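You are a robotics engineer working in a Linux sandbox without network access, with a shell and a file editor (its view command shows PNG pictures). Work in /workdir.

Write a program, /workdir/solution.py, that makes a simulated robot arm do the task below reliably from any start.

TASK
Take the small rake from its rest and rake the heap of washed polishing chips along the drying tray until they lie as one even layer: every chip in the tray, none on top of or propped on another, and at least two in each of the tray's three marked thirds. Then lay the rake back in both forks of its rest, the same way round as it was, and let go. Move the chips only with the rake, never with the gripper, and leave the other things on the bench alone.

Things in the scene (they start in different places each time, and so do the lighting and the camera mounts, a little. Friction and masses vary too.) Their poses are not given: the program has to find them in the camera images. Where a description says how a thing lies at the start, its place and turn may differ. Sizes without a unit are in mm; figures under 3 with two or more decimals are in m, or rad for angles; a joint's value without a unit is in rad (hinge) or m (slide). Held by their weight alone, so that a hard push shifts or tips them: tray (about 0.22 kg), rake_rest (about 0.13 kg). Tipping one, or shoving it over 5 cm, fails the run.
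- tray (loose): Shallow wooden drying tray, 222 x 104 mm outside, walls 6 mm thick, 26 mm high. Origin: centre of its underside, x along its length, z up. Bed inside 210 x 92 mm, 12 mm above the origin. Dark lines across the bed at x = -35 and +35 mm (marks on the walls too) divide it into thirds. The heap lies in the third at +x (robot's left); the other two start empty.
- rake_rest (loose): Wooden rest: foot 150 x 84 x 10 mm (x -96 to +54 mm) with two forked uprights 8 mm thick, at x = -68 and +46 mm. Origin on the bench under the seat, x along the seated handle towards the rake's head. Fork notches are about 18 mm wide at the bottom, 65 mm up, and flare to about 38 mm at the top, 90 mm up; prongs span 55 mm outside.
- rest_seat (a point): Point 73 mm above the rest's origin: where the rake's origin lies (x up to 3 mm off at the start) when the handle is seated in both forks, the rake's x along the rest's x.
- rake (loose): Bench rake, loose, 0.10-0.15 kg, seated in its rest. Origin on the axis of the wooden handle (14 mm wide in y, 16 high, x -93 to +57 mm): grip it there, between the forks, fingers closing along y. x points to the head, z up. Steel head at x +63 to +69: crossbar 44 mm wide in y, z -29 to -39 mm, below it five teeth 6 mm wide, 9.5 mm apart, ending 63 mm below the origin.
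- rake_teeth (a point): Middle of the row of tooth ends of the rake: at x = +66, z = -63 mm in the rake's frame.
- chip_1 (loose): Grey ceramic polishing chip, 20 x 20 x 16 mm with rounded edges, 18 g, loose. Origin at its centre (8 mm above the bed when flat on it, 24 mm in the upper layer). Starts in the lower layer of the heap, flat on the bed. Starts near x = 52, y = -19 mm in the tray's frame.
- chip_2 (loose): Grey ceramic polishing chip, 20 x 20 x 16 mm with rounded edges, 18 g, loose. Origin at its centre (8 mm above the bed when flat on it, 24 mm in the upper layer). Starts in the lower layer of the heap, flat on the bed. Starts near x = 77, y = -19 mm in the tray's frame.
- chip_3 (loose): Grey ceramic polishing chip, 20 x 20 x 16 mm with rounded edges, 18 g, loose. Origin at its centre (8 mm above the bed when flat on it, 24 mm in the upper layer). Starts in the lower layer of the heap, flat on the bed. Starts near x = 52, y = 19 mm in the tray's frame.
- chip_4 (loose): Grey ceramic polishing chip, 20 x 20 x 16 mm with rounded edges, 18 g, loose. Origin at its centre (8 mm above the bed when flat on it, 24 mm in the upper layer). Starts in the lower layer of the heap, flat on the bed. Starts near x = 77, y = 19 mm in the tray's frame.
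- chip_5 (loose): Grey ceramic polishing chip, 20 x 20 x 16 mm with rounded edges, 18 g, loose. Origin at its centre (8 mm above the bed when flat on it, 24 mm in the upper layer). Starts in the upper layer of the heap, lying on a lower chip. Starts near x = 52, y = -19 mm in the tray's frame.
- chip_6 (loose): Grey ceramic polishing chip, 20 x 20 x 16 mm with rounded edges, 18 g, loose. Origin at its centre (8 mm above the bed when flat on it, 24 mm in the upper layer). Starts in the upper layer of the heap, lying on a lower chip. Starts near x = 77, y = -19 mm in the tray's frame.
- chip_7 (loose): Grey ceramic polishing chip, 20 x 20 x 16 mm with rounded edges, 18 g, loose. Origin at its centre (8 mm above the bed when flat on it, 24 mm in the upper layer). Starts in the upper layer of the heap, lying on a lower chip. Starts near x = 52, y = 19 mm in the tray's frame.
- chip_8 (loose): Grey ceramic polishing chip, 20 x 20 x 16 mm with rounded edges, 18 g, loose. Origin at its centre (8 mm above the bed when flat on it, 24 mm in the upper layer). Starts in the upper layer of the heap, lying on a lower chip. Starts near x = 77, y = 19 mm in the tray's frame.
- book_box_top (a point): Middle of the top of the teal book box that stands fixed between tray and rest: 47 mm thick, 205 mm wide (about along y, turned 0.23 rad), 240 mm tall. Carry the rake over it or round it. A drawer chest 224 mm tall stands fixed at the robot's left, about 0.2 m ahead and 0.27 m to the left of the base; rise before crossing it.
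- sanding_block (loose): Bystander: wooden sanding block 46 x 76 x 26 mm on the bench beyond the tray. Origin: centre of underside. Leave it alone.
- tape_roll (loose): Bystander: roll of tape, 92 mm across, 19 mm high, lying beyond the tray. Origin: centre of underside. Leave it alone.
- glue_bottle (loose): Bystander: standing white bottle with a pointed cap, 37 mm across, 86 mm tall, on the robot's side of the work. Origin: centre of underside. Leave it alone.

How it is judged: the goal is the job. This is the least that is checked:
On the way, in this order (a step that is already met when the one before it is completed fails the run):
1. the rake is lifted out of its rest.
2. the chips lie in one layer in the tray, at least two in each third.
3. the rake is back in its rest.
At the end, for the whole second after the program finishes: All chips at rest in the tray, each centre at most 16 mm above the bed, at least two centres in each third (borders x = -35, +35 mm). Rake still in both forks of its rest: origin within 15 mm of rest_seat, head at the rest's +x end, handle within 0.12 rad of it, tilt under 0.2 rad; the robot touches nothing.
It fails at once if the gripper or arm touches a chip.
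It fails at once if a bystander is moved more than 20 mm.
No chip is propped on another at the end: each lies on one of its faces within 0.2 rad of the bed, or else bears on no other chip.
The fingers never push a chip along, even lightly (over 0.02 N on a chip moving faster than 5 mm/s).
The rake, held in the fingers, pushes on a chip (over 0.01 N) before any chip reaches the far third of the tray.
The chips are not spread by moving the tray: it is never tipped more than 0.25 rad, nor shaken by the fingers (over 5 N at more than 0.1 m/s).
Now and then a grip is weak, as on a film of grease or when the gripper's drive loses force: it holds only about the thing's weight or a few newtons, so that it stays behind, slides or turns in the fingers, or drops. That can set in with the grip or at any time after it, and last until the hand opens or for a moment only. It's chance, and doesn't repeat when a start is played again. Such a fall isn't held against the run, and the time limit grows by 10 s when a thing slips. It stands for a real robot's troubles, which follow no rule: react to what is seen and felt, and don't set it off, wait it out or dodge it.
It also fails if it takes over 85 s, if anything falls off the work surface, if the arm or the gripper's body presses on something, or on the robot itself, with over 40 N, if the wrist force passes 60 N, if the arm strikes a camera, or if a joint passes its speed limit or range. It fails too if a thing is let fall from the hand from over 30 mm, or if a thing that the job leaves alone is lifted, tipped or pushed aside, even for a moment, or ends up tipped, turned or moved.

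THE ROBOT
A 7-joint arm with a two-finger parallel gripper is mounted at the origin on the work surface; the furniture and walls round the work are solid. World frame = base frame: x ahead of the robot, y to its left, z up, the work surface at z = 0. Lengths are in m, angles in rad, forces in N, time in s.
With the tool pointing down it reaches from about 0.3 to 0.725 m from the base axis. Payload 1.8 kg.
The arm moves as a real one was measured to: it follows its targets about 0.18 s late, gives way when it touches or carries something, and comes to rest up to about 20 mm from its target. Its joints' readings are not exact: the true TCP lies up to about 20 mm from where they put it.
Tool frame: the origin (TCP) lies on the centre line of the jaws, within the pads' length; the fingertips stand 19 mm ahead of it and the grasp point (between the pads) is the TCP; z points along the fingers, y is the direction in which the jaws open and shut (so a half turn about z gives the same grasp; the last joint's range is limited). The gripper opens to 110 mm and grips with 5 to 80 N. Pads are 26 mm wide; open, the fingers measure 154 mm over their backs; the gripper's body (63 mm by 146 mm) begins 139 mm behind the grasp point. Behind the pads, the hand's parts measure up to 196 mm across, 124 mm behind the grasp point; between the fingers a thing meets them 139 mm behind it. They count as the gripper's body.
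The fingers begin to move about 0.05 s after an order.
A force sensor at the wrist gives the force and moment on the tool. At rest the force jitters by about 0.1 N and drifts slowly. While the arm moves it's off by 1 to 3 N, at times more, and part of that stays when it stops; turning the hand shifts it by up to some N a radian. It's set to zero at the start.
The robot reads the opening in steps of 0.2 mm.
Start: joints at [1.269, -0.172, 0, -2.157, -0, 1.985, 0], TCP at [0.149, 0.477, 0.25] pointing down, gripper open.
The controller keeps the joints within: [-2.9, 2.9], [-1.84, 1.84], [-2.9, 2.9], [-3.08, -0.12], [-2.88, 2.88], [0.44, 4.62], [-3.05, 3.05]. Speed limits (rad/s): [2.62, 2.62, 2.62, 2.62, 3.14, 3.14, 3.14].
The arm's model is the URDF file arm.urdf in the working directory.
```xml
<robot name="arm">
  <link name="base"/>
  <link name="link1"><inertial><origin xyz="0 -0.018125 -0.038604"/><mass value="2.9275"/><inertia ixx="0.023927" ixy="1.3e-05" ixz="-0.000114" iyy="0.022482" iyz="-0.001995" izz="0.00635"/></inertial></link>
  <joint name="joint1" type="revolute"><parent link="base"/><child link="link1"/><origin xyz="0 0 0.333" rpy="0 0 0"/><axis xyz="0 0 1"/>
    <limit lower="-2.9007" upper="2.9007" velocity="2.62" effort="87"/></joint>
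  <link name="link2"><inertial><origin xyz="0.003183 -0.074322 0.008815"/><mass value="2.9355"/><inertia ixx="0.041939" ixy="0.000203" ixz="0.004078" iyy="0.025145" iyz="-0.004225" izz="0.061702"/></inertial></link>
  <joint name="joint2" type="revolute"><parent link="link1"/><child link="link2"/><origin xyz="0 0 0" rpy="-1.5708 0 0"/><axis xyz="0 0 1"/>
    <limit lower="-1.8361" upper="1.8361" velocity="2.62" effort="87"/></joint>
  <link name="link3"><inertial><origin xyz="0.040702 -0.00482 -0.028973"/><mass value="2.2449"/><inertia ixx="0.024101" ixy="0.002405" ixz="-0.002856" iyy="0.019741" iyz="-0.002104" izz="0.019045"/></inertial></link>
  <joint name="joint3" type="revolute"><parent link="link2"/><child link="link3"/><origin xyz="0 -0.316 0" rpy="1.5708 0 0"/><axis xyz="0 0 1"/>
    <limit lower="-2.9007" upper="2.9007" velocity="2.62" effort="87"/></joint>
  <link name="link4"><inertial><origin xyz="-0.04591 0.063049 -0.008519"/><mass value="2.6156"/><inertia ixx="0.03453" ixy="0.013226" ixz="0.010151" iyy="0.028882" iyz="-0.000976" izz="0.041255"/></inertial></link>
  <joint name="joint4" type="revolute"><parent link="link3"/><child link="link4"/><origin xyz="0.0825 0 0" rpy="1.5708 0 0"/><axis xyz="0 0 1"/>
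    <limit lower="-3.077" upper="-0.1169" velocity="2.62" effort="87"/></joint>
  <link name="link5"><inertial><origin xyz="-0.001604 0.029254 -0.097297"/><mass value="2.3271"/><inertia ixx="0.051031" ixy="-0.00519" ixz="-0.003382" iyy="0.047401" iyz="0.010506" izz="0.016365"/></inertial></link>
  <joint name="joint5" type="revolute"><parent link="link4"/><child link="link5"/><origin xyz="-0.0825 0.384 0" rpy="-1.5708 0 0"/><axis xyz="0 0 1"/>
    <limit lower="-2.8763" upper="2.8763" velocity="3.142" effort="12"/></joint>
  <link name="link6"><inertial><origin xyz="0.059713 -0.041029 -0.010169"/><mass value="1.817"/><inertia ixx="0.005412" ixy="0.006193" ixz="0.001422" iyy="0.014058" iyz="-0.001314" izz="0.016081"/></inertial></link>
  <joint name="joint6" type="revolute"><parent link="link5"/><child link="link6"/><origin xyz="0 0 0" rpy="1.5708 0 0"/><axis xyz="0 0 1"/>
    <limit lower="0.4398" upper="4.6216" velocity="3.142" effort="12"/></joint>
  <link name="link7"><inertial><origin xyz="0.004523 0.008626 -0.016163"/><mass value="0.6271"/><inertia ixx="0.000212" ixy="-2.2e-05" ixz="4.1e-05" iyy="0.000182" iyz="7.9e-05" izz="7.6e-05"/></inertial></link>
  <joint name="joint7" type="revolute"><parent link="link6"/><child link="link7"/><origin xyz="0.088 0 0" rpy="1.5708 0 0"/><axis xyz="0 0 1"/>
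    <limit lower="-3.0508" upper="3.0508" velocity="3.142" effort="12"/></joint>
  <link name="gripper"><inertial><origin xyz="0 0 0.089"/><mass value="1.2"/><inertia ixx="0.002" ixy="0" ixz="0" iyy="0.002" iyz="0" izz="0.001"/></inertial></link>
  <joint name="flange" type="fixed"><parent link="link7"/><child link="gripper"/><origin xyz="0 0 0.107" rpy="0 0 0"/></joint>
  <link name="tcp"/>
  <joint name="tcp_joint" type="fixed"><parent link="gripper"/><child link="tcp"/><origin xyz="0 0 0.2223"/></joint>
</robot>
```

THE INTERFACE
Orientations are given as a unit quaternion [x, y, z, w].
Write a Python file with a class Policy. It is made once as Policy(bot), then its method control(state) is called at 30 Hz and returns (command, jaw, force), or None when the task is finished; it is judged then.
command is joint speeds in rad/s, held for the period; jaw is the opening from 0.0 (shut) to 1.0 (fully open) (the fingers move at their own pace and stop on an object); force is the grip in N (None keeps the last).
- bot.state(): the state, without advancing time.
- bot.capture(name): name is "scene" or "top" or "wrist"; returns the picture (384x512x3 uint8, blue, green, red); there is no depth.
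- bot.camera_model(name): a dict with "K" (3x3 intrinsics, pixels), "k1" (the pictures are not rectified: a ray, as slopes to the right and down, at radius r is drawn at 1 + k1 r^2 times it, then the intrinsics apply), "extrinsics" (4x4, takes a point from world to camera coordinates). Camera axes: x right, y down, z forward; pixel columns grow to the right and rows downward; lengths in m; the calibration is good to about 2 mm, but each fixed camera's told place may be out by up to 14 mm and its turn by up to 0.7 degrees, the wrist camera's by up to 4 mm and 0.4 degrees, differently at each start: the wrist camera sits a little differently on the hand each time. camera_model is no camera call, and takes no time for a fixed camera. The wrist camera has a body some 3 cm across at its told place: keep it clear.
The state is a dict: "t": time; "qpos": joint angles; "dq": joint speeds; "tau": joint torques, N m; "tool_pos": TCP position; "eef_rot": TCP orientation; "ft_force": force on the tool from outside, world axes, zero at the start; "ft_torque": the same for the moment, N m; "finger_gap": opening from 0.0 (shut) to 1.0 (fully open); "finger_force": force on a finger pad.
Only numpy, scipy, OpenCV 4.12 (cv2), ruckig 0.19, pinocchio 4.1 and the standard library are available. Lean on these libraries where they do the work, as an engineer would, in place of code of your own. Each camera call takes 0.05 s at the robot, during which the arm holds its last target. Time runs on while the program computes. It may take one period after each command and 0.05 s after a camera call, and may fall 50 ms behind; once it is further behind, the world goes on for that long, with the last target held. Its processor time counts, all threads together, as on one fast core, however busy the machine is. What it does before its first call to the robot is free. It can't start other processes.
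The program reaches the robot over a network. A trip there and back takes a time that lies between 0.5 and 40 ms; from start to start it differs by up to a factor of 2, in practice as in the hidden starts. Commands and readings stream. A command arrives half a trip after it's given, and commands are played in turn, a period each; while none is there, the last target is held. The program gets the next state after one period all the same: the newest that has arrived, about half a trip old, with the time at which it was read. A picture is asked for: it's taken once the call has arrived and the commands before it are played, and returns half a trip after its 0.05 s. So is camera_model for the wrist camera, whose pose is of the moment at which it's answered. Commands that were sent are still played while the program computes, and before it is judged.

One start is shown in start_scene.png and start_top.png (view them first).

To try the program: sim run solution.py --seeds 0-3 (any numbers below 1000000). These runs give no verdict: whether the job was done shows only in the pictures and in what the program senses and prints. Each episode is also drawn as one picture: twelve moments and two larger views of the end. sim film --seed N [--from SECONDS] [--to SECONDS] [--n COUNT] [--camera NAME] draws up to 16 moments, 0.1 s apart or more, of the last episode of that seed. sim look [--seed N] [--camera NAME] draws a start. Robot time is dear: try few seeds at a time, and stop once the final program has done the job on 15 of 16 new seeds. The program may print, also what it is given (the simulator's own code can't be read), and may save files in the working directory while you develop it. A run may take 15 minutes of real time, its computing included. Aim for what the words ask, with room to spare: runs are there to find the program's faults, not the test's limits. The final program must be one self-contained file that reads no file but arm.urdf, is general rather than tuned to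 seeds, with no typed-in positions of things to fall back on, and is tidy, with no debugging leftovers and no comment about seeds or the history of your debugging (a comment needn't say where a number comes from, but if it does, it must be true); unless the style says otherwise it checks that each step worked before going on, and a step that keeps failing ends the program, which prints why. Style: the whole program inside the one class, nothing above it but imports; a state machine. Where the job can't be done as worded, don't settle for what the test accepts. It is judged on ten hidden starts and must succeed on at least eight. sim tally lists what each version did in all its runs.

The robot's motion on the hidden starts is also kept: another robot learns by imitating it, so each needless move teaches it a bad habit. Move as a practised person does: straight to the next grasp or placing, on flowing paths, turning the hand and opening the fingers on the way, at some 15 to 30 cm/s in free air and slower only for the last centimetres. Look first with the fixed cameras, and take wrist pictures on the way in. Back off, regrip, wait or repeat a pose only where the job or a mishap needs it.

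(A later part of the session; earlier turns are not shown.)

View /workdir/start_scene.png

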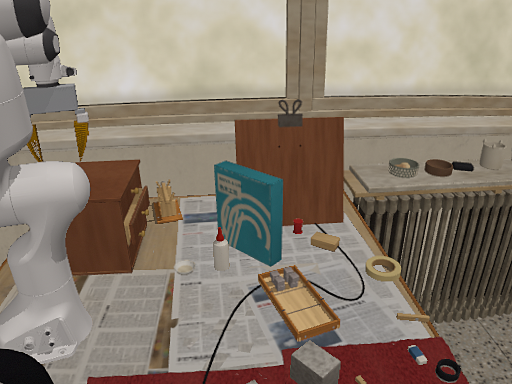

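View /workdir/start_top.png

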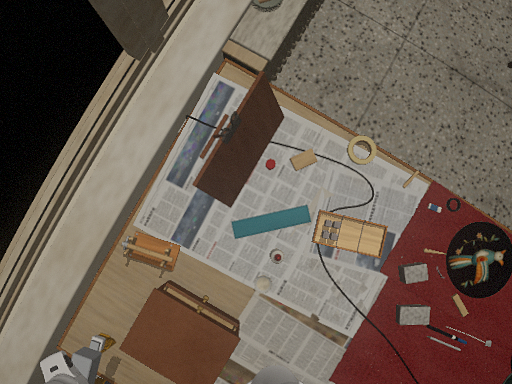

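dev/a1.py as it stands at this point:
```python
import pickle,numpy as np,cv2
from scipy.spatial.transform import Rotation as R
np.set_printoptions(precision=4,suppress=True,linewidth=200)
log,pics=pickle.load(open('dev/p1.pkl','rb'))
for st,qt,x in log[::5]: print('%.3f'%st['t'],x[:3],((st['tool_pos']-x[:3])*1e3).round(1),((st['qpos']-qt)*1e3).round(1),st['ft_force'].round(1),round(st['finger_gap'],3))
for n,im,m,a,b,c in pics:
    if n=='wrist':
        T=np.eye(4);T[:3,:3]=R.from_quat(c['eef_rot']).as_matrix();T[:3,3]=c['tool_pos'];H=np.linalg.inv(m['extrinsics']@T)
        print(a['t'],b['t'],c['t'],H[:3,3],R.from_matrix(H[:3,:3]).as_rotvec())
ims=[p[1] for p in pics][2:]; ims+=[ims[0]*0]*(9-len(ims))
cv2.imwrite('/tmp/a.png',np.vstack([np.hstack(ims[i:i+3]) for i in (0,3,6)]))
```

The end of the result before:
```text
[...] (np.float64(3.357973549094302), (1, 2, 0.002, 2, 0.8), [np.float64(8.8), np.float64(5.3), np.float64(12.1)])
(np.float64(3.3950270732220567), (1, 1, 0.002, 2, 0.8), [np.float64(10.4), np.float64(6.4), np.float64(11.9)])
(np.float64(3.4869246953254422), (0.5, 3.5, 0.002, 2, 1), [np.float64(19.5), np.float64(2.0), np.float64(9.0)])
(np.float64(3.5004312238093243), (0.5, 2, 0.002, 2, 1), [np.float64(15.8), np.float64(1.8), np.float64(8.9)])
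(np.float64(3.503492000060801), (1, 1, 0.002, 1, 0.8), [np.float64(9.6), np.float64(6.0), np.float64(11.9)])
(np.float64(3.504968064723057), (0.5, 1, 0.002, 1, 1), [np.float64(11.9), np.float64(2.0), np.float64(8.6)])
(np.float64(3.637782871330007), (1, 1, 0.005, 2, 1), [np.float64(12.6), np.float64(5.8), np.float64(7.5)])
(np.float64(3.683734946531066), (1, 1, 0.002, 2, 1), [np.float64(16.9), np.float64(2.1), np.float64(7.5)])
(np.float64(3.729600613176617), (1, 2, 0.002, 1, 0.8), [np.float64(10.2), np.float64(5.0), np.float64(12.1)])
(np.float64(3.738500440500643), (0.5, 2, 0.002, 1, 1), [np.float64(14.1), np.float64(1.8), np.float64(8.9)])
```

```bash
cd /workdir; cat > dev/base.py <<'E'
from collections import deque
from types import SimpleNamespace

import cv2
import numpy as np
import pinocchio as pin
from scipy.interpolate import BPoly
from scipy.optimize import least_squares
from scipy.spatial.transform import Rotation


class Policy:
    DT = 1 / 30
    FLIP = np.diag([1.0, -1.0, -1.0, 1.0])
    FRICTION = np.array([6.5, 10, 8, 19, 8, 23, 7]) * 1e-3
    TEETH = np.array([0.066, 0.0, -0.063])
    BED = 0.012
    GRIP_X = 0.012

    def __init__(self, bot):
        cv2.setNumThreads(1)
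        self.bot = bot
        self.model = pin.buildModelFromUrdf("arm.urdf")
        self.data = self.model.createData()
        self.tcp = self.model.getFrameId("tcp")
        self.state = bot.state()
        q = np.array(self.state["qpos"])
        self.q_plan, self.q_sent, self.q_expected = q.copy(), q.copy(), q.copy()
        self.dq_expected, self.play, self.trim = np.zeros((3, 7))
        self.plan_log = deque([(self.state["t"], q)], maxlen=12)
        self.carrot = self.vector(self.hand(q))
        self.trail = deque([self.carrot] * 11, maxlen=11)
        self.jaw = 1.0
        self.cameras = {n: bot.camera_model(n) for n in ("top", "scene", "wrist")}
        self.hand_eye = self.cameras["wrist"]["extrinsics"] @ self.hand(q)
        self.machine = self.run()

    def control(self, state):
        last, self.state = self.state, state
        if next(self.machine, "done") == "done":
            return None
        return self.servo(), self.jaw, 50.0

    @staticmethod
    def matrix(v):
        T = np.eye(4)
        T[:3, :3], T[:3, 3] = pin.rpy.rpyToMatrix(np.array(v[3:], float)), v[:3]
        return T

    @staticmethod
    def vector(T):
        return np.r_[T[:3, 3], pin.rpy.matrixToRpy(T[:3, :3])]

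    @classmethod
    def shift(cls, x=0.0, y=0.0, z=0.0, roll=0.0, pitch=0.0, yaw=0.0):
        return cls.matrix([x, y, z, roll, pitch, yaw])

    @staticmethod
    def apply(T, points):
        return points @ T[:3, :3].T + T[:3, 3]

    def hand(self, q=None):
        pin.framesForwardKinematics(self.model, self.data, np.array(self.state["qpos"] if q is None else q))
        return self.data.oMf[self.tcp].homogeneous @ self.FLIP

    def solve(self, goal, q):
        q = q.copy()
        for _ in range(3):
            T = self.hand(q)
            error = np.r_[goal[:3, 3] - T[:3, 3], pin.log3(goal[:3, :3] @ T[:3, :3].T)]
            J = pin.computeFrameJacobian(self.model, self.data, q, self.tcp, pin.LOCAL_WORLD_ALIGNED)
            J[:, 2] = 0
            q += J.T @ np.linalg.solve(J @ J.T + 1e-4 * np.eye(6), error)
        return np.clip(q, self.model.lowerPositionLimit + 0.05, self.model.upperPositionLimit - 0.05)

    def servo(self):
        self.trail.append(self.carrot)
        weights = np.hanning(len(self.trail) + 2)[1:-1]
        q = self.solve(self.matrix(weights @ np.array(self.trail) / weights.sum()), self.q_plan)
        now, before = self.state["t"], self.plan_log[-1][0]
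        times, plans = (np.array(c) for c in zip(*self.plan_log))
        steps = int(np.clip(round((now - before) / 0.008), 1, 100))
        h = min((now - before) / steps, 0.01)
        for t in np.linspace(before, now, steps + 1)[1:]:
            wanted = plans[max(np.searchsorted(times, t - 0.085) - 1, 0)]
            self.dq_expected += h * (wanted - self.q_expected - 0.12 * self.dq_expected) / 0.007
            self.q_expected += h * self.dq_expected
        self.plan_log.append((now, q))
        error = np.clip(self.q_expected - self.state["qpos"], -0.02, 0.02)
        self.play = np.clip(self.play + (q - self.q_plan + 1.5 * error * self.DT) / 0.002, -1, 1)
        self.trim = np.clip(self.trim + 1.5 * error * self.DT, -0.04, 0.04)
        self.q_plan = q
        target = q + self.FRICTION * self.play + self.trim + 0.8 * error
        speed = np.clip((target - self.q_sent) / self.DT, -1.8, 1.8)
        self.q_sent = self.q_sent + speed * self.DT
        return speed

    def follow(self, route, frame=None):
        """route: list of (pose in frame, speed)"""
        spare = self.DT
        for pose, speed in route:
            while True:
                goal = self.vector(pose if frame is None else frame() @ pose)
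                step = goal - self.carrot
                need = max(np.linalg.norm(step[:3]) / speed, np.linalg.norm(step[3:]) / 1.2)
                if need <= spare:
                    self.carrot, spare = goal, spare - need
                    break
                self.carrot = self.carrot + step * spare / need
                yield
                spare = self.DT
        yield

    def wait(self, seconds):
        for _ in range(round(seconds / self.DT)):
            yield

    def curve(self, controls, speed):
        points = BPoly(np.array(controls)[:, None], [0, 1])(np.linspace(0, 1, 25)[1:])
        return [(self.matrix(p), speed) for p in points]

    # vision
    def look(self, name):
        before = self.bot.state()
        image = self.bot.capture(name)
        camera = self.cameras[name]
        view = SimpleNamespace(name=name, image=image, K=camera["K"], k1=camera["k1"], T=camera["extrinsics"])
        after = self.state = self.bot.state()
        span = max(after["t"] - before["t"], 0.05)
        view.hand = self.hand(after["qpos"] + (before["qpos"] - after["qpos"]) * 0.05 / span)
        view.gap = after["finger_gap"] * 0.11
        if name == "wrist":
            view.T = self.hand_eye @ np.linalg.inv(view.hand)
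        return view

    @classmethod
    def project(cls, view, points):
        c = cls.apply(view.T, points)
        s = c[..., :2] / np.maximum(c[..., 2:], 0.01)
        r2 = np.minimum((s * s).sum(-1, keepdims=True), 1.5)
        return s * (1 + view.k1 * r2) * np.diag(view.K)[:2] + view.K[:2, 2]

    @staticmethod
    def sample(image, pixels):
        return cv2.remap(image, pixels.astype(np.float32), None, cv2.INTER_LINEAR, borderMode=cv2.BORDER_REPLICATE)

    @staticmethod
    def warmth(bgr):
        bgr = bgr.astype(np.float32)
        return (bgr[..., 2] - bgr[..., 0]) / (bgr[..., 0] + bgr[..., 1] + bgr[..., 2] + 12)

    def find(self, view, height, patches, limits, turns):
        step = 0.005
        xs, ys = np.arange(0.15, 0.9, step), np.arange(-0.6, 0.7, step)
        X, Y = np.meshgrid(xs, ys, indexing="ij")
        plan = self.warmth(self.sample(view.image, self.project(view, np.dstack([X, Y, np.full_like(X, height)]))))
        plan = np.clip((plan - limits[0]) / (limits[1] - limits[0]), 0, 1)
        n = int(np.hypot(*patches[0][1:3]) / step) + 1
        U, V = np.mgrid[-n:n + 1, -n:n + 1] * step
        best = (-np.inf,)
        for turn in turns:
            u, v = U * np.cos(turn) + V * np.sin(turn), V * np.cos(turn) - U * np.sin(turn)
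            kernel = np.zeros_like(u)
            for x, half_x, half_y, weight in patches:
                cover = np.clip((half_x - abs(u - x)) / step + 0.5, 0, 1) * np.clip((half_y - abs(v)) / step + 0.5, 0, 1)
                kernel += cover * (weight - kernel)
            plus, minus = np.maximum(kernel, 0), np.maximum(-kernel, 0)
            score = cv2.matchTemplate(plan, (plus / plus.sum() - minus / minus.sum()).astype(np.float32), cv2.TM_CCORR)
            i, j = np.unravel_index(score.argmax(), score.shape)
            best = max(best, (score[i, j], xs[i + n], ys[j + n], turn))
        return best[0], self.shift(best[1], best[2], yaw=best[3])

    def survey_top(self, view):
        turns = np.pi / 2 + np.arange(-0.8, 0.81, 0.08)
        a = self.find(view, 0.02, [(0, .126, .067, -1), (0, .111, .052, 1), (0.065, .03, .035, 0)], (0.05, 0.15), turns)
        b = self.find(view, 0.01, [(-.021, .09, .057, -1), (-.021, .075, .042, 1), (0, .1, .012, 0)], (0.15, 0.27), turns)
        c = self.find(view, 0.24, [(0, .118, .039, -1), (0, .1025, .0235, 1)], (-0.03, -0.12), [np.pi / 2 + 0.23])
        return a, b, c

    @staticmethod
    def outline(low, high, eye, spacing=0.004, hollow=False):
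        """silhouette points of a box, and a point inside"""
        low, high = np.array(low), np.array(high)
        points, tangents = [], []
        for axis in range(3):
            a, b = (axis + 1) % 3, (axis + 2) % 3
            run = np.arange(low[axis] + 0.004, high[axis] - 0.003, spacing)
            for pa, seen_a in ((low[a], eye[a] < low[a]), (high[a], eye[a] > high[a])):
                for pb, seen_b in ((low[b], eye[b] < low[b]), (high[b], eye[b] > high[b])):
                    if seen_a != seen_b:
                        p = np.zeros((len(run), 3))
                        p[:, axis], p[:, a], p[:, b] = run, pa, pb
                        points.append(p)
                        tangents.append(np.tile(np.eye(3)[axis], (len(run), 1)))
        points = np.vstack(points)
        return points, np.vstack(tangents), np.tile((low + high) / 2, (len(points), 1))
E
cat > dev/t_find.py <<'E'
import sys,pickle,time; sys.path.insert(0,'dev')
from base import *
d=pickle.load(open('dev/p0_0.pkl','rb')); m=d['top'][1]; P=Policy.__new__(Policy); L=np.load('dev/layouts.npy'); cv2.setNumThreads(1)
np.set_printoptions(precision=3,suppress=True,linewidth=200); o=[]
for s in range(1,71):
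    v=SimpleNamespace(image=cv2.imread(f'dev/top/{s}.png'),K=m['K'],k1=m['k1'],T=m['extrinsics']); t=time.process_time()
    r=P.survey_top(v); t=time.process_time()-t
    row=[]
    for k,(sc,T) in enumerate(r):
        if k==1:T=T@P.shift(-.021)
        row+=[sc,*(P.vector(T)[[0,1,5]]-L[s-1,4*k+1:4*k+4])]
    o.append(row)
    if s==64: print(P.vector(r[0][1]),np.array(row)); o.pop()
print(np.min(o,0),np.max(o,0),t,sep='\n')
E
python dev/t_find.py
```

View /workdir/dev/top/64.png

```text
[ 0.66   0.205  0.     0.    -0.     1.011] [ 0.579 -0.022  0.077 -1.629  0.839  0.001  0.     0.031  0.946  0.002 -0.003  0.001]
[ 0.521 -0.004 -0.005 -0.729  0.56  -0.004 -0.007 -0.069  0.92  -0.004 -0.006  0.001]
[0.946 0.225 0.47  0.051 0.888 0.004 0.005 0.071 0.988 0.004 0.006 0.061]
0.0361673739999997
```

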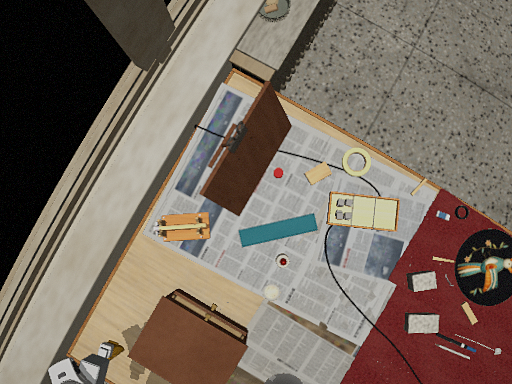

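```bash
cd /workdir; sed -i 's/plan = np.clip((plan - limits\[0\])/plan = np.clip((plan - np.percentile(plan, 25) - limits[0])/; s/(0.05, 0.15), turns/(0.03, 0.08), turns/; s/(0.15, 0.27), turns/(0.14, 0.25), turns/; s/(-0.03, -0.12)/(-0.05, -0.14)/' dev/base.py; python dev/t_find.py
```

```text
[ 0.655  0.205  0.     0.    -0.     1.091] [ 0.579 -0.027  0.077 -1.549  0.863  0.001  0.     0.031  0.944  0.002 -0.003  0.001]
[ 0.76  -0.004 -0.005 -0.049  0.564 -0.004 -0.007 -0.069  0.918 -0.004 -0.006  0.001]
[0.99  0.004 0.003 0.051 0.897 0.004 0.005 0.071 0.987 0.004 0.006 0.061]
0.03936723500000028
```

```bash
cd /workdir; python -c "
import sys;sys.path.insert(0,'dev')
from base import *
im=cv2.imread('dev/top/64.png');w=Policy.warmth(im)
np.set_printoptions(precision=2,suppress=True,linewidth=200)
print(w[186:236,372],im[210,372],im[200:222,346],w[200:222,346],np.percentile(w[100:300,150:450],[10,25,50]))"
```

```text
[ 0.1   0.01  0.01  0.01  0.01  0.01  0.01  0.01 -0.    0.07  0.3   0.38  0.05  0.06  0.06  0.07  0.06  0.06  0.06  0.06  0.05  0.06  0.07  0.08  0.07  0.05  0.06  0.05  0.06  0.06  0.07  0.07  0.08
  0.08  0.08  0.07  0.07  0.07  0.06  0.15  0.12  0.18  0.31  0.07 -0.01 -0.01  0.    0.   -0.    0.  ] [166 206 206] [[ 82  82  85]
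 [107 111 113]
 [143 147 151]
 [139 143 146]
 [154 157 160]
 [ 82  92 106]
 [157 201 201]
 [167 209 209]
 [168 204 204]
 [172 203 204]
 [175 204 205]
 [174 211 213]
 [143 165 167]
 [159 163 169]
 [162 167 173]
 [162 168 171]
 [164 170 173]
 [166 171 174]
 [124 126 129]
 [ 82  89  98]
 [172 212 212]
 [170 207 207]] [0.01 0.02 0.02 0.02 0.01 0.08 0.08 0.07 0.06 0.05 0.05 0.06 0.05 0.02 0.02 0.02 0.02 0.02 0.01 0.06 0.07 0.06] [-0.02  0.01  0.03]
```

```bash
cd /workdir; python - <<'E'
s=open('dev/base.py').read()
s=s.replace("def find(self, view, height, patches, limits, turns):","def find(self, view, evidence, height, patches, turns):")
a=s.index("        plan = self.warmth(self.sample"); b=s.index("        n = int(np.hypot")
s=s[:a]+"        plan = self.sample(np.clip(evidence, 0, 1), self.project(view, np.dstack([X, Y, np.full_like(X, height)])))\n"+s[b:]
a=s.index("        a = self.find("); b=s.index("        return a, b, c")
s=s[:a]+'''        warm = self.warmth(view.image)
        ridges = cv2.dilate(cv2.morphologyEx(warm, cv2.MORPH_TOPHAT, np.ones((7, 7))), np.ones((2, 2)))
        a = self.find(view, ridges / 0.08 - 0.5, 0.02, [(0, .126, .067, -1), (0, .112, .053, 1), (0, .103, .044, 0)], turns)
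        b = self.find(view, (warm - 0.15) / 0.11, 0.01, [(-.021, .09, .057, -1), (-.021, .075, .042, 1), (0, .1, .012, 0)], turns)
        c = self.find(view, (-0.04 - warm) / 0.09, 0.24, [(0, .118, .039, -1), (0, .1025, .0235, 1)], [np.pi / 2 + 0.23])
'''+s[b:]
open('dev/base.py','w').write(s)
E
python dev/t_find.py
```

```text
[ 0.57  -0.25   0.     0.    -0.     1.491] [ 0.783 -0.112 -0.378 -1.149  0.853  0.001  0.     0.031  0.932  0.002 -0.003  0.001]
[ 0.624 -0.006 -0.005 -0.049  0.618 -0.004 -0.006 -0.069  0.908 -0.004 -0.006  0.001]
[0.872 0.002 0.002 0.051 0.882 0.004 0.005 0.071 0.974 0.004 0.006 0.061]
0.0341343029999992
```

```bash
cd /workdir; cat >> dev/base.py <<'E'

    RAKE_PARTS = (((-.093, -.007, -.008), (.057, .007, .008)), ((.040, -.009, -.009), (.057, .009, .009)),
                  ((.055, -.006, -.034), (.070, .006, .006)), ((.063, -.022, -.063), (.069, .022, -.029)))

    @staticmethod
    def corners(low, high):
        return np.array([[x, y, z] for x in (low[0], high[0]) for y in (low[1], high[1]) for z in (low[2], high[2])])

    def paint(self, mask, view, points, value=1):
        hull = cv2.convexHull(np.round(self.project(view, points) * 8).astype(np.int32))
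        cv2.fillConvexPoly(mask, hull, value, shift=3)

    def hidden(self, view, rake=None):
        mask = np.zeros(view.image.shape[:2], np.uint8)
        for side in (-1, 1):
            inner = view.gap / 2
            finger = [[x, side * (inner + y), z] for z, half, depth in ((-.019, .008, .003), (.04, .013, .024), (.11, .015, .036))
                      for x in (-half, half) for y in (0, depth)]
            self.paint(mask, view, self.apply(view.hand, np.array(finger)))
        for part in self.RAKE_PARTS if rake is not None else ():
            self.paint(mask, view, self.apply(rake, self.corners(*part)))
        if view.name == "wrist":
            mask[320:] = 1
        return cv2.dilate(mask, np.ones((9, 9) if view.name == "wrist" else (3, 3), np.uint8))

    def edge_frame(self, view, pose, edges):
        points, tangents, inside = edges
        p = self.project(view, self.apply(pose, points))
        t = self.project(view, self.apply(pose, points + 0.001 * tangents)) - p
        n = t[:, ::-1] * (1, -1) / np.linalg.norm(t, axis=1, keepdims=True)
        return p, n * np.sign(((self.project(view, self.apply(pose, inside)) - p) * n).sum(1, keepdims=True))

    def rest_edges(self, eye):
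        foot = self.outline((-.096, -.042, 0), (.054, .042, .010), eye)
        p, t, c = self.outline((-.093, -.0065, .067), (.04, .0065, .079), eye)
        return foot

    def tray_edges(self, eye):
        outer = self.outline((-.111, -.052, 0), (.111, .052, .025), eye)
        parts = [outer]
        for axis, half, span in ((0, .105, .040), (1, .046, .099)):
            for side in (-1, 1):
                run = np.arange(-span, span, 0.004)
                p = np.zeros((len(run), 3))
                p[:, axis], p[:, 1 - axis], p[:, 2] = side * half, run, self.BED if side * eye[axis] < half else 0.025
                parts.append((p, np.tile(np.eye(3)[1 - axis], (len(run), 1)), p + side * 0.003 * np.eye(3)[axis]))
        return tuple(np.vstack(c) for c in zip(*parts))

    def seen_edges(self, view, pose, model, mask):
        edges = model(np.linalg.inv(view.T @ pose)[:3, 3])
        p, _ = self.edge_frame(view, pose, edges)
        keep = (p > 6).all(1) & (p < np.array(mask.shape[::-1]) - 6).all(1) & (self.sample(mask, p[None])[0] == 0)
        return tuple(e[keep] for e in edges)

    def snap_to(self, view, pose, model, mask):
        """coarse search"""
        warm = cv2.blur(self.warmth(view.image), (3, 3))
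        warm[mask > 0] = np.nan
        grid = np.mgrid[-9:10, -9:10, :1].reshape(3, -1).T * 0.004
        moves = self.project(view, pose[:3, 3] + grid) - self.project(view, pose[:3, 3])
        best = (-np.inf,)
        for k, turn in enumerate((-0.05, 0, 0.05)):
            turned = pose @ self.shift(yaw=turn)
            p, n = self.edge_frame(view, turned, model(np.linalg.inv(view.T @ pose)[:3, 3]))
            p = p + moves[:, None]
            score = np.nan_to_num(np.clip(self.sample(warm, p + 3 * n) - self.sample(warm, p - 3 * n), -0.1, 0.1)).mean(1)
            best = max(best, (score.max(), k, self.shift(*grid[score.argmax()]) @ turned))
        return best[2]

    def fit(self, view, pose, model, mask, sigma, reaches=(7, 4, 3)):
        image = view.image.astype(np.float32)
        change = np.zeros(6)
        for reach in reaches:
            current = pose @ self.matrix(change)
            edges = self.seen_edges(view, current, model, mask)
            if len(edges[0]) < 20:
                return pose, 0.0
            p, n = self.edge_frame(view, current, edges)
            offsets = np.arange(-reach - 2.5, reach + 2.6, 0.5)
            colour = self.sample(image, p[:, None] + n[:, None] * offsets[:, None])
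            warm = self.warmth(colour)
            rise = warm[:, 7:-3] - warm[:, 3:-7]
            rows, k = np.arange(len(p))[:, None], rise.argmax(1)[:, None]
            window = colour[rows, k + np.arange(11)]
            level = self.warmth((window[:, 0] + window[:, -1]) / 2)[:, None]
            above = np.clip((self.warmth(window) - level) / np.maximum(rise[rows, k] / 4, 0.005) + 0.5, 0, 1).sum(1)
            found = p + n * (offsets[k[:, 0] + 10] + 0.25 - 0.5 * above)[:, None]
            good = rise.max(1) > 0.025

            def residual(x):
                miss = ((self.project(view, self.apply(pose @ self.matrix(x), edges[0])) - found) * n).sum(1)
                return np.r_[miss[good], 3 * x / sigma]
            for _ in range(3):
                r = residual(change)
                J = np.array([residual(change + d) - r for d in 1e-5 * np.eye(6)]).T / 1e-5
                weight = 1 / (1 + (r / (0.25 * reach)) ** 2)
                weight[-6:] = 1
                change = change - np.linalg.solve(J.T * weight @ J, J.T * weight @ r)
        self.dbg = (found[good], residual(change)[:-6], edges)
        return pose @ self.matrix(change), (abs(residual(change)[:-6]) < 1.2).sum() / len(p)
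E
cat > dev/t_fit.py <<'E'
import sys,pickle,time; sys.path.insert(0,'dev')
from base import *
np.set_printoptions(precision=4,suppress=True,linewidth=200)
log,pics=pickle.load(open('dev/p1.pkl','rb')); P=Policy.__new__(Policy); cv2.setNumThreads(1)
P.model = pin.buildModelFromUrdf("arm.urdf");P.data=P.model.createData();P.tcp=P.model.getFrameId('tcp')
def mk(i,f=0):
    n,im,m,a,b,c=pics[i]; h=P.hand(b['qpos']*f+a['qpos']*(1-f)); T=m['extrinsics']
    if n=='wrist':T=T@P.hand(c['qpos'])@np.linalg.inv(h)
    return SimpleNamespace(name=n,image=im,K=m['K'],k1=m['k1'],T=T,hand=h,gap=b['finger_gap']*.11)
tray,rest,box=[x[1] for x in P.survey_top(mk(0))]; print(P.vector(tray),P.vector(rest))
out=[]
for i,pose,model in [(3,rest,P.rest_edges),(4,rest,P.rest_edges),(5,rest,P.rest_edges),(7,tray,P.tray_edges),(8,tray,P.tray_edges),(11,tray,P.tray_edges),(9,tray,P.tray_edges),(0,tray,P.tray_edges)]:
  for f in ((0,1) if i==4 else (0,)):
    v=mk(i,f); t=time.process_time(); mask=P.hidden(v); T=P.snap_to(v,pose,model,mask); t1=time.process_time()
    T,q=P.fit(v,T,model,mask,np.array([.03,.03,.03,.02,.02,.2])); print(i,P.vector(T),round(q,2),P.dbg[1].std().round(2),round(t1-t,3),round(time.process_time()-t1,3))
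  im=v.image.copy(); im[mask>0]//=2; im=cv2.resize(im,None,fx=3,fy=3,interpolation=cv2.INTER_CUBIC)
  for p in P.project(v,P.apply(T,P.dbg[2][0])): cv2.circle(im,tuple(np.round(p*3+1).astype(int)),1,(0,255,0),-1)
  for p in P.dbg[0]: cv2.circle(im,tuple(np.round(p*3+1).astype(int)),1,(255,0,0),-1)
  c=(P.project(v,T[:3,3])*3).astype(int); out.append(cv2.getRectSubPix(im,(500,700),(int(c[0]),int(c[1]))))
cv2.imwrite('/tmp/a.png',np.vstack([np.hstack(out[:4]),np.hstack(out[4:])]))
E
python dev/t_fit.py
```

View /tmp/a.png

```text
[ 0.53   -0.235   0.      0.     -0.      1.2508] [ 0.455   0.255   0.      0.     -0.      1.6508]
3 [ 0.4627  0.2442  0.0017 -0.0005 -0.0003  1.6797] 0.85 0.82 0.008 0.006
4 [ 0.4623  0.2445  0.0027 -0.0007 -0.      1.683 ] 0.85 0.65 0.008 0.007
4 [ 0.4625  0.2446 -0.0064 -0.0007 -0.0001  1.6831] 0.84 0.64 0.008 0.006
5 [ 0.4606  0.2471  0.0038 -0.0002 -0.0009  1.6877] 0.81 0.39 0.007 0.005
7 [ 0.5369 -0.2531  0.0099 -0.0007  0.0081  1.2554] 0.98 0.33 0.014 0.006
8 [ 0.5379 -0.2477  0.0085  0.0001  0.0095  1.2586] 0.8 0.59 0.011 0.005
11 [ 0.5388 -0.2481  0.0091 -0.0033  0.0057  1.2566] 0.93 0.39 0.011 0.006
9 [ 0.536  -0.2308  0.001   0.0004 -0.0145  1.2766] 0.88 0.74 0.01 0.007
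0 [ 0.5335 -0.2377 -0.0111  0.0057 -0.0032  1.2697] 0.64 0.83 0.012 0.007
```

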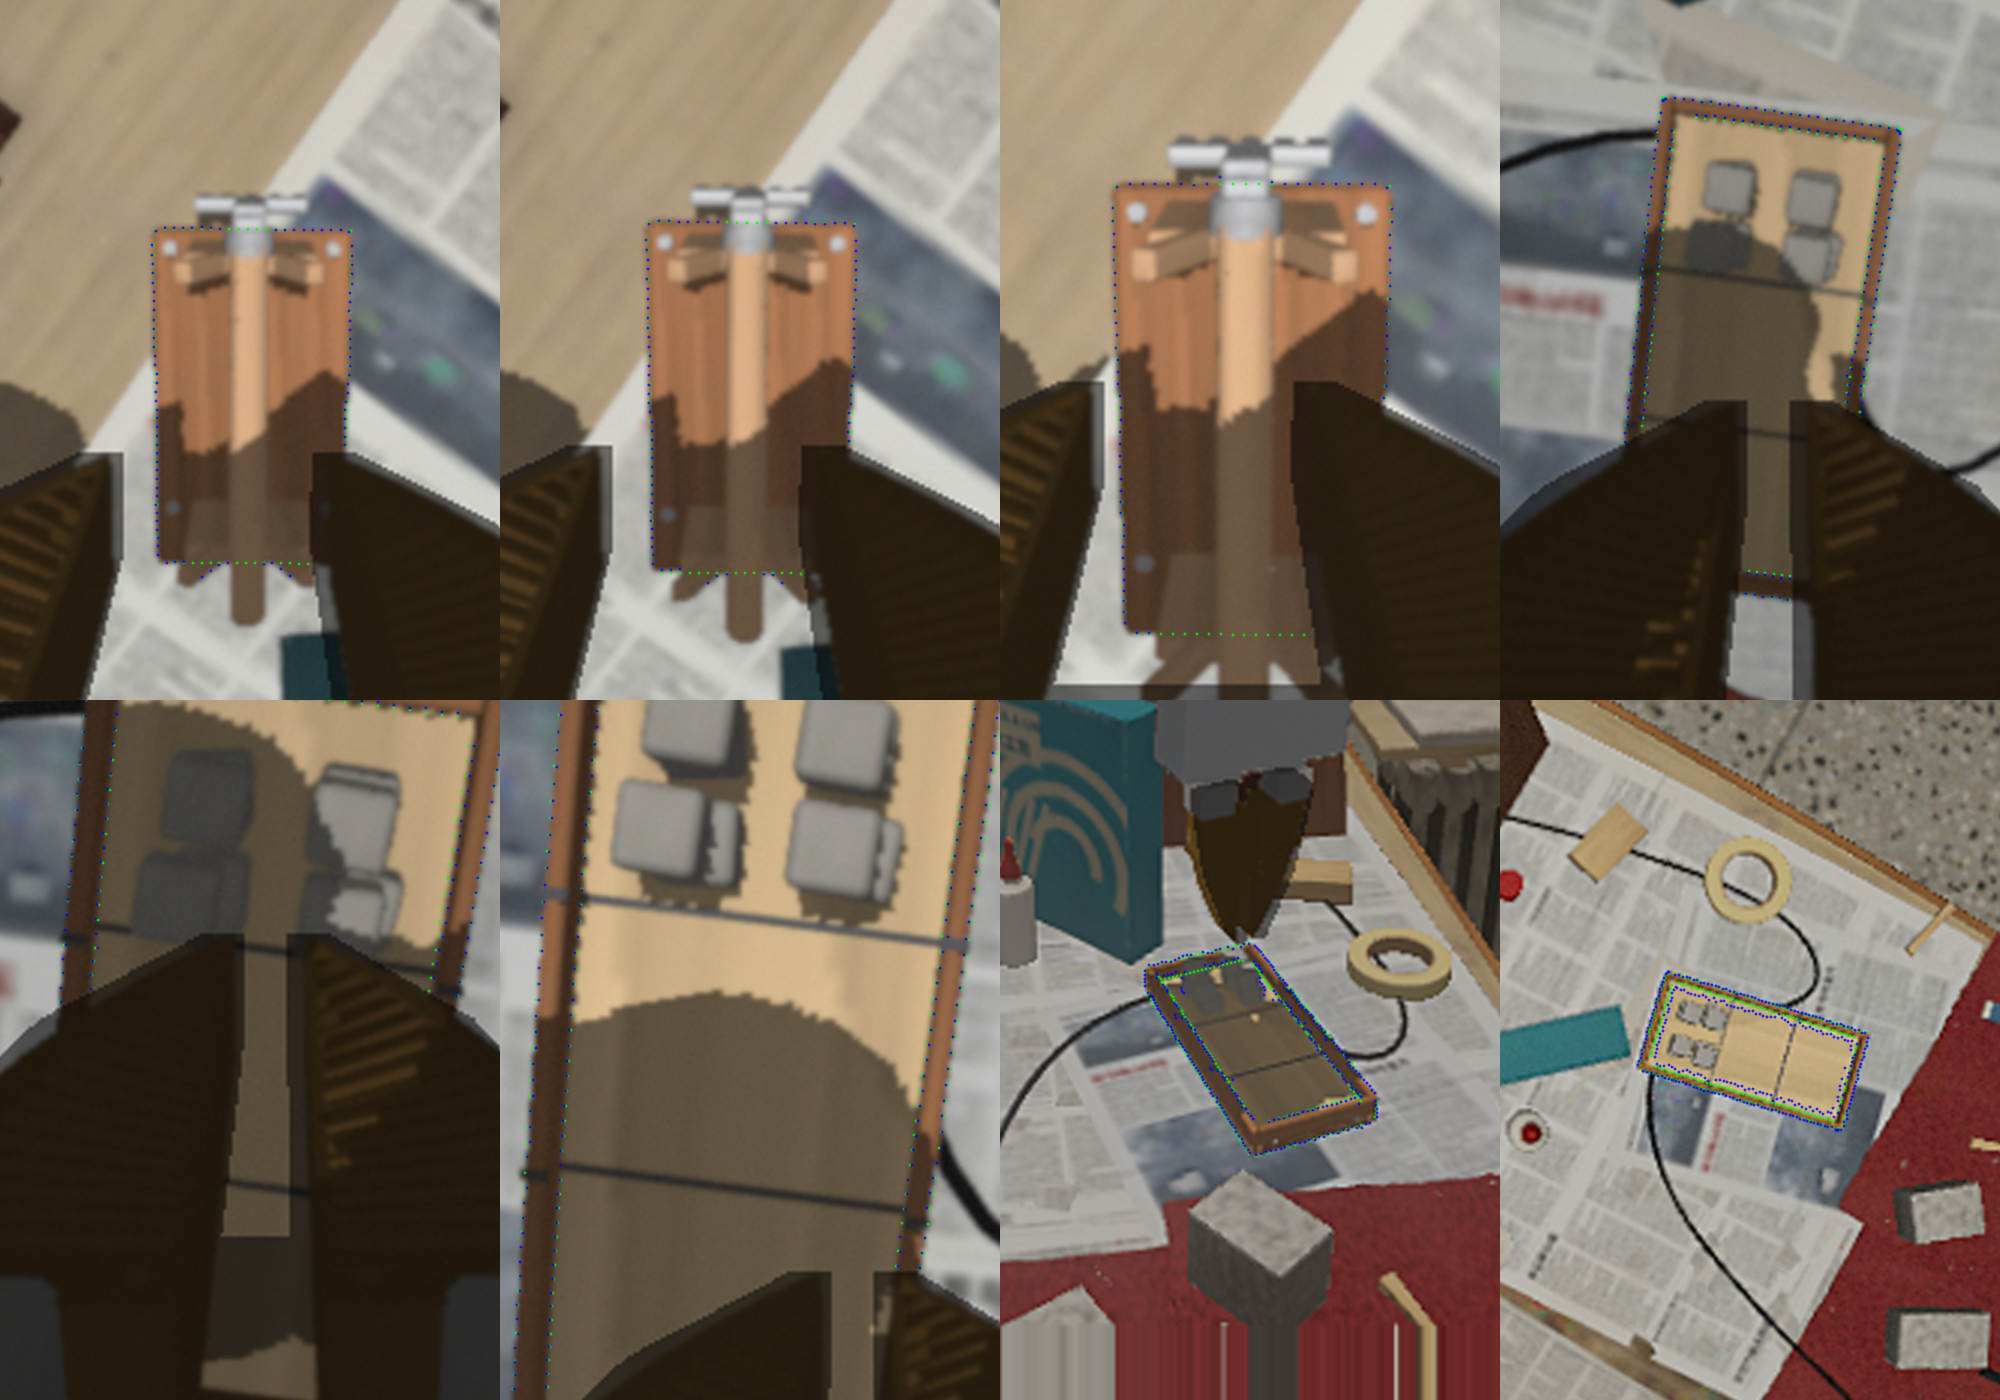

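```bash
cd /workdir; cat > dev/seq1.py <<'E'

    def centre_on_fingers(self, view):
        image = view.image.astype(np.float32)
        yellow = (image[..., 1] - image[..., 0]) / (image.sum(2) + 12)
        across = np.arange(-0.010, 0.0101, 0.0002)
        offsets = []
        for side in (-1, 1):
            X, Y = np.meshgrid(np.linspace(-.004, .004, 9), side * (view.gap / 2 + across), indexing="ij")
            profile = self.sample(yellow, self.project(view, self.apply(view.hand, np.dstack([X, Y, X * 0 - 0.019])))).mean(0)
            offsets.append(side * across[5 + np.argmax(profile[10:] - profile[:-10])])
        print('fingers', offsets)
        self.hand_eye = self.hand_eye @ self.shift(y=np.mean(offsets))

    def locate(self, name, coarse=False):
        view = self.look("wrist")
        pose, model = getattr(self, name), getattr(self, name + "_edges")
        mask = self.hidden(view, view.hand @ self.held if self.held is not None else None)
        if coarse:
            pose = self.snap_to(view, pose, model, mask)
        pose, support = self.fit(view, pose, model, mask, np.array([.03, .03, .03, .01, .01, .2]))
        print(name, round(self.state['t'], 2), self.vector(pose).round(4), round(support, 2))
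        if support > 0.5:
            setattr(self, name, pose)
        return view

    def level(self, T):
        v = self.vector(T)
        return self.shift(*v[:3], yaw=v[5])

    def run(self):
        self.held = None
        self.tray, self.rest, self.box = (x[1] for x in self.survey_top(self.look("top")))
        self.centre_on_fingers(self.look("wrist"))
        self.look('scene')
        grip = lambda: self.level(self.rest) @ self.shift(self.GRIP_X, 0, 0.073)
        a, b = self.carrot, self.vector(grip())
        up = lambda v, z: np.r_[v[:2], z, v[3:]]
        route = self.curve([a, up(a + .2 * (b - a), .33), up(b, .37), up(b, .17)], 0.25)
        self.jaw = 0.4
        yield from self.follow(route)
        self.locate("rest", True)
        yield from self.follow([(self.shift(z=.045), .12)], grip)
        self.locate("rest")
        yield from self.follow([(self.shift(z=.02), .08), (self.shift(), .05)], grip)
        yield from self.wait(.5)
        self.locate("rest")
        self.jaw = 0
        yield from self.wait(.5)
        self.held = np.linalg.inv(self.hand()) @ self.level(self.rest) @ self.shift(z=.073)
        print('held', self.vector(self.held).round(4))
        self.held[1, 3] = 0; self.held[:3, :3] = np.eye(3)
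        self.home = self.hand()
        self.locate("rest")
        yield from self.follow([(self.shift(z=.03), .1)], grip)
        teeth = lambda x, y, h: self.shift(x, y, self.BED + h) @ self.shift(*-self.TEETH) @ np.linalg.inv(self.held)
        tray = lambda: self.level(self.tray)
        a, b, m = self.carrot, self.vector(tray() @ teeth(.09, .019, .12)), self.vector(self.box)
        m[3:] = (a[3:] + b[3:]) / 2
        route = self.curve([a, up(a, .36), up(a, .38), up(m, .38), up(b, .38), up(b, .36), b], .28)
        yield from self.follow(route[:6])
        self.look('wrist')
        yield from self.follow(route[6:])
        self.locate("tray", True)
        for y, end in ((.019, -.05), (-.019, .012)):
            yield from self.follow([(teeth(.1, y, .055), .12)], tray)
            self.locate("tray")
            yield from self.follow([(teeth(.1, y, .019), .06)], tray)
            self.locate("tray")
            yield from self.follow([(teeth(.036, y, .019), .06), (teeth(.024, y, .005), .05), (teeth(end, y, .005), .08), (teeth(end + .004, y, .05), .1)], tray)
            yield from self.wait(.4)
            self.locate("tray")
            self.look('scene')
        yield from self.follow([(teeth(.04, .0, .12), .15)], tray)
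        yield from self.wait(.4)
        self.locate("tray")
        self.look('scene')
        a, b = self.carrot, self.vector(self.shift(z=.09) @ self.home)
        yield from self.follow(self.curve([a, up(a, .36), up(a, .38), up(m, .38), up(b, .38), up(b, .36), b], .28))
        self.look('top')
        self.locate("rest")
        yield from self.follow([(self.shift(z=.03) @ self.home, .1), (self.home, .04)])
        yield from self.wait(.5)
        self.locate("rest")
        self.jaw = .4
        yield from self.wait(.4)
        yield from self.follow([(self.shift(z=.07) @ self.home, .15)])
        yield from self.wait(.4)
        self.locate("rest")
E
cat > dev/logger.py <<'E'

import pickle, os, traceback
_Base = Policy
class Policy(_Base):
    def __init__(s, bot):
        np.set_printoptions(precision=4, suppress=True, linewidth=200)
        s._log = []; s._pics = []
        s._id = len(os.listdir('dev/runs')); s._f = open(f'dev/runs/{s._id}.pkl', 'wb'); print('RUN', s._id)
        super().__init__(bot)
    def look(s, name):
        v = super().look(name)
        pickle.dump(('pic', s.state['t'], v, {k: getattr(s, k, None) for k in ('tray', 'rest', 'held', 'phase', 'chips')}), s._f); s._f.flush()
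        return v
    def control(s, st):
        try: r = super().control(st)
        except Exception: print(traceback.format_exc()); r = None
        pickle.dump(('st', st, s.q_expected.copy(), s.q_sent.copy(), s.carrot.copy(), getattr(s, 'phase', None)), s._f)
        if r is None:
            s.look('top'); s.look('scene'); s._f.flush()
        return r
E
cat > dev/ld.py <<'E'
import pickle,numpy as np,cv2,pinocchio as pin
np.set_printoptions(precision=4,suppress=True,linewidth=220)
def load(i):
    f=open(f'/workdir/dev/runs/{i}.pkl','rb');st=[];pics=[]
    while True:
        try:r=pickle.load(f)
        except Exception:break
        (st if r[0]=='st' else pics).append(r[1:])
    return st,pics
def bare(Policy):
    P=Policy.__new__(Policy);cv2.setNumThreads(1)
    P.model = pin.buildModelFromUrdf("/workdir/arm.urdf");P.data=P.model.createData();P.tcp=P.model.getFrameId('tcp');return P
def sheet(ims,n,fn='/tmp/a.png'):
    ims=ims+[ims[0]*0]*(-len(ims)%n);cv2.imwrite(fn,np.vstack([np.hstack(ims[i:i+n]) for i in range(0,len(ims),n)]))
E
mkdir -p dev/runs; cat dev/base.py dev/seq1.py dev/logger.py > dev/try.py; sim run dev/try.py --seeds 0-0
```

```text
seed 0: ran (25.17 s)
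  peaks (forces smoothed over 0.04 s; joint_speed as a share of its limit): {'wrist_N': 5.21, 'joint_speed': 0.26}
  printed:
    RUN 0
    fingers [np.float64(-0.0016000000000000302), np.float64(0.00040000000000002707)]
    rest 2.11 [ 0.461   0.2453  0.0027 -0.0001 -0.0001  1.6859] 0.87
    rest 2.59 [ 0.46    0.2472  0.0038 -0.0002 -0.0005  1.6878] 0.8
    rest 3.85 [ 0.4587  0.2489  0.0052 -0.0002 -0.0005  1.6883] 0.8
    held [-0.0097  0.0014  0.0029  0.0007  0.0004  0.0008]
    rest 4.4 [ 0.4605  0.2492  0.0052 -0.0002 -0.0005  1.6875] 0.96
    tray 7.63 [ 0.5388 -0.2537 -0.0076 -0.0011  0.0015  1.2552] 0.98
    tray 8.32 [ 0.5378 -0.2491  0.0074 -0.0025  0.0038  1.2615] 0.88
    tray 8.74 [ 0.5376 -0.2476  0.0092 -0.0032  0.0065  1.2611] 0.92
    tray 11.99 [ 0.5376 -0.2505  0.0084 -0.0037  0.007   1.2589] 0.83
    tray 13.37 [ 0.5382 -0.247   0.009  -0.0039  0.0065  1.2612] 0.92
    tray 14.02 [ 0.5372 -0.2471  0.0085 -0.0039  0.0088  1.2569] 0.87
    tray 16.53 [ 0.5376 -0.2486  0.0083 -0.0039  0.0088  1.2586] 0.96
    tray 17.57 [ 0.5367 -0.2506  0.0088 -0.0039  0.0082  1.2575] 0.96
    rest 20.52 [ 0.4658  0.2458  0.0022 -0.0002 -0.0007  1.6825] 1.0
    rest 22.44 [ 0.463   0.2494  0.0053 -0.0003 -0.0007  1.6873] 1.0
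    rest 23.77 [ 0.464   0.2481  0.004  -0.0004 -0.0011  1.688 ] 0.87
seed 0 drawn, picture: /workdir/pics/film_3_0.png
1 run
```

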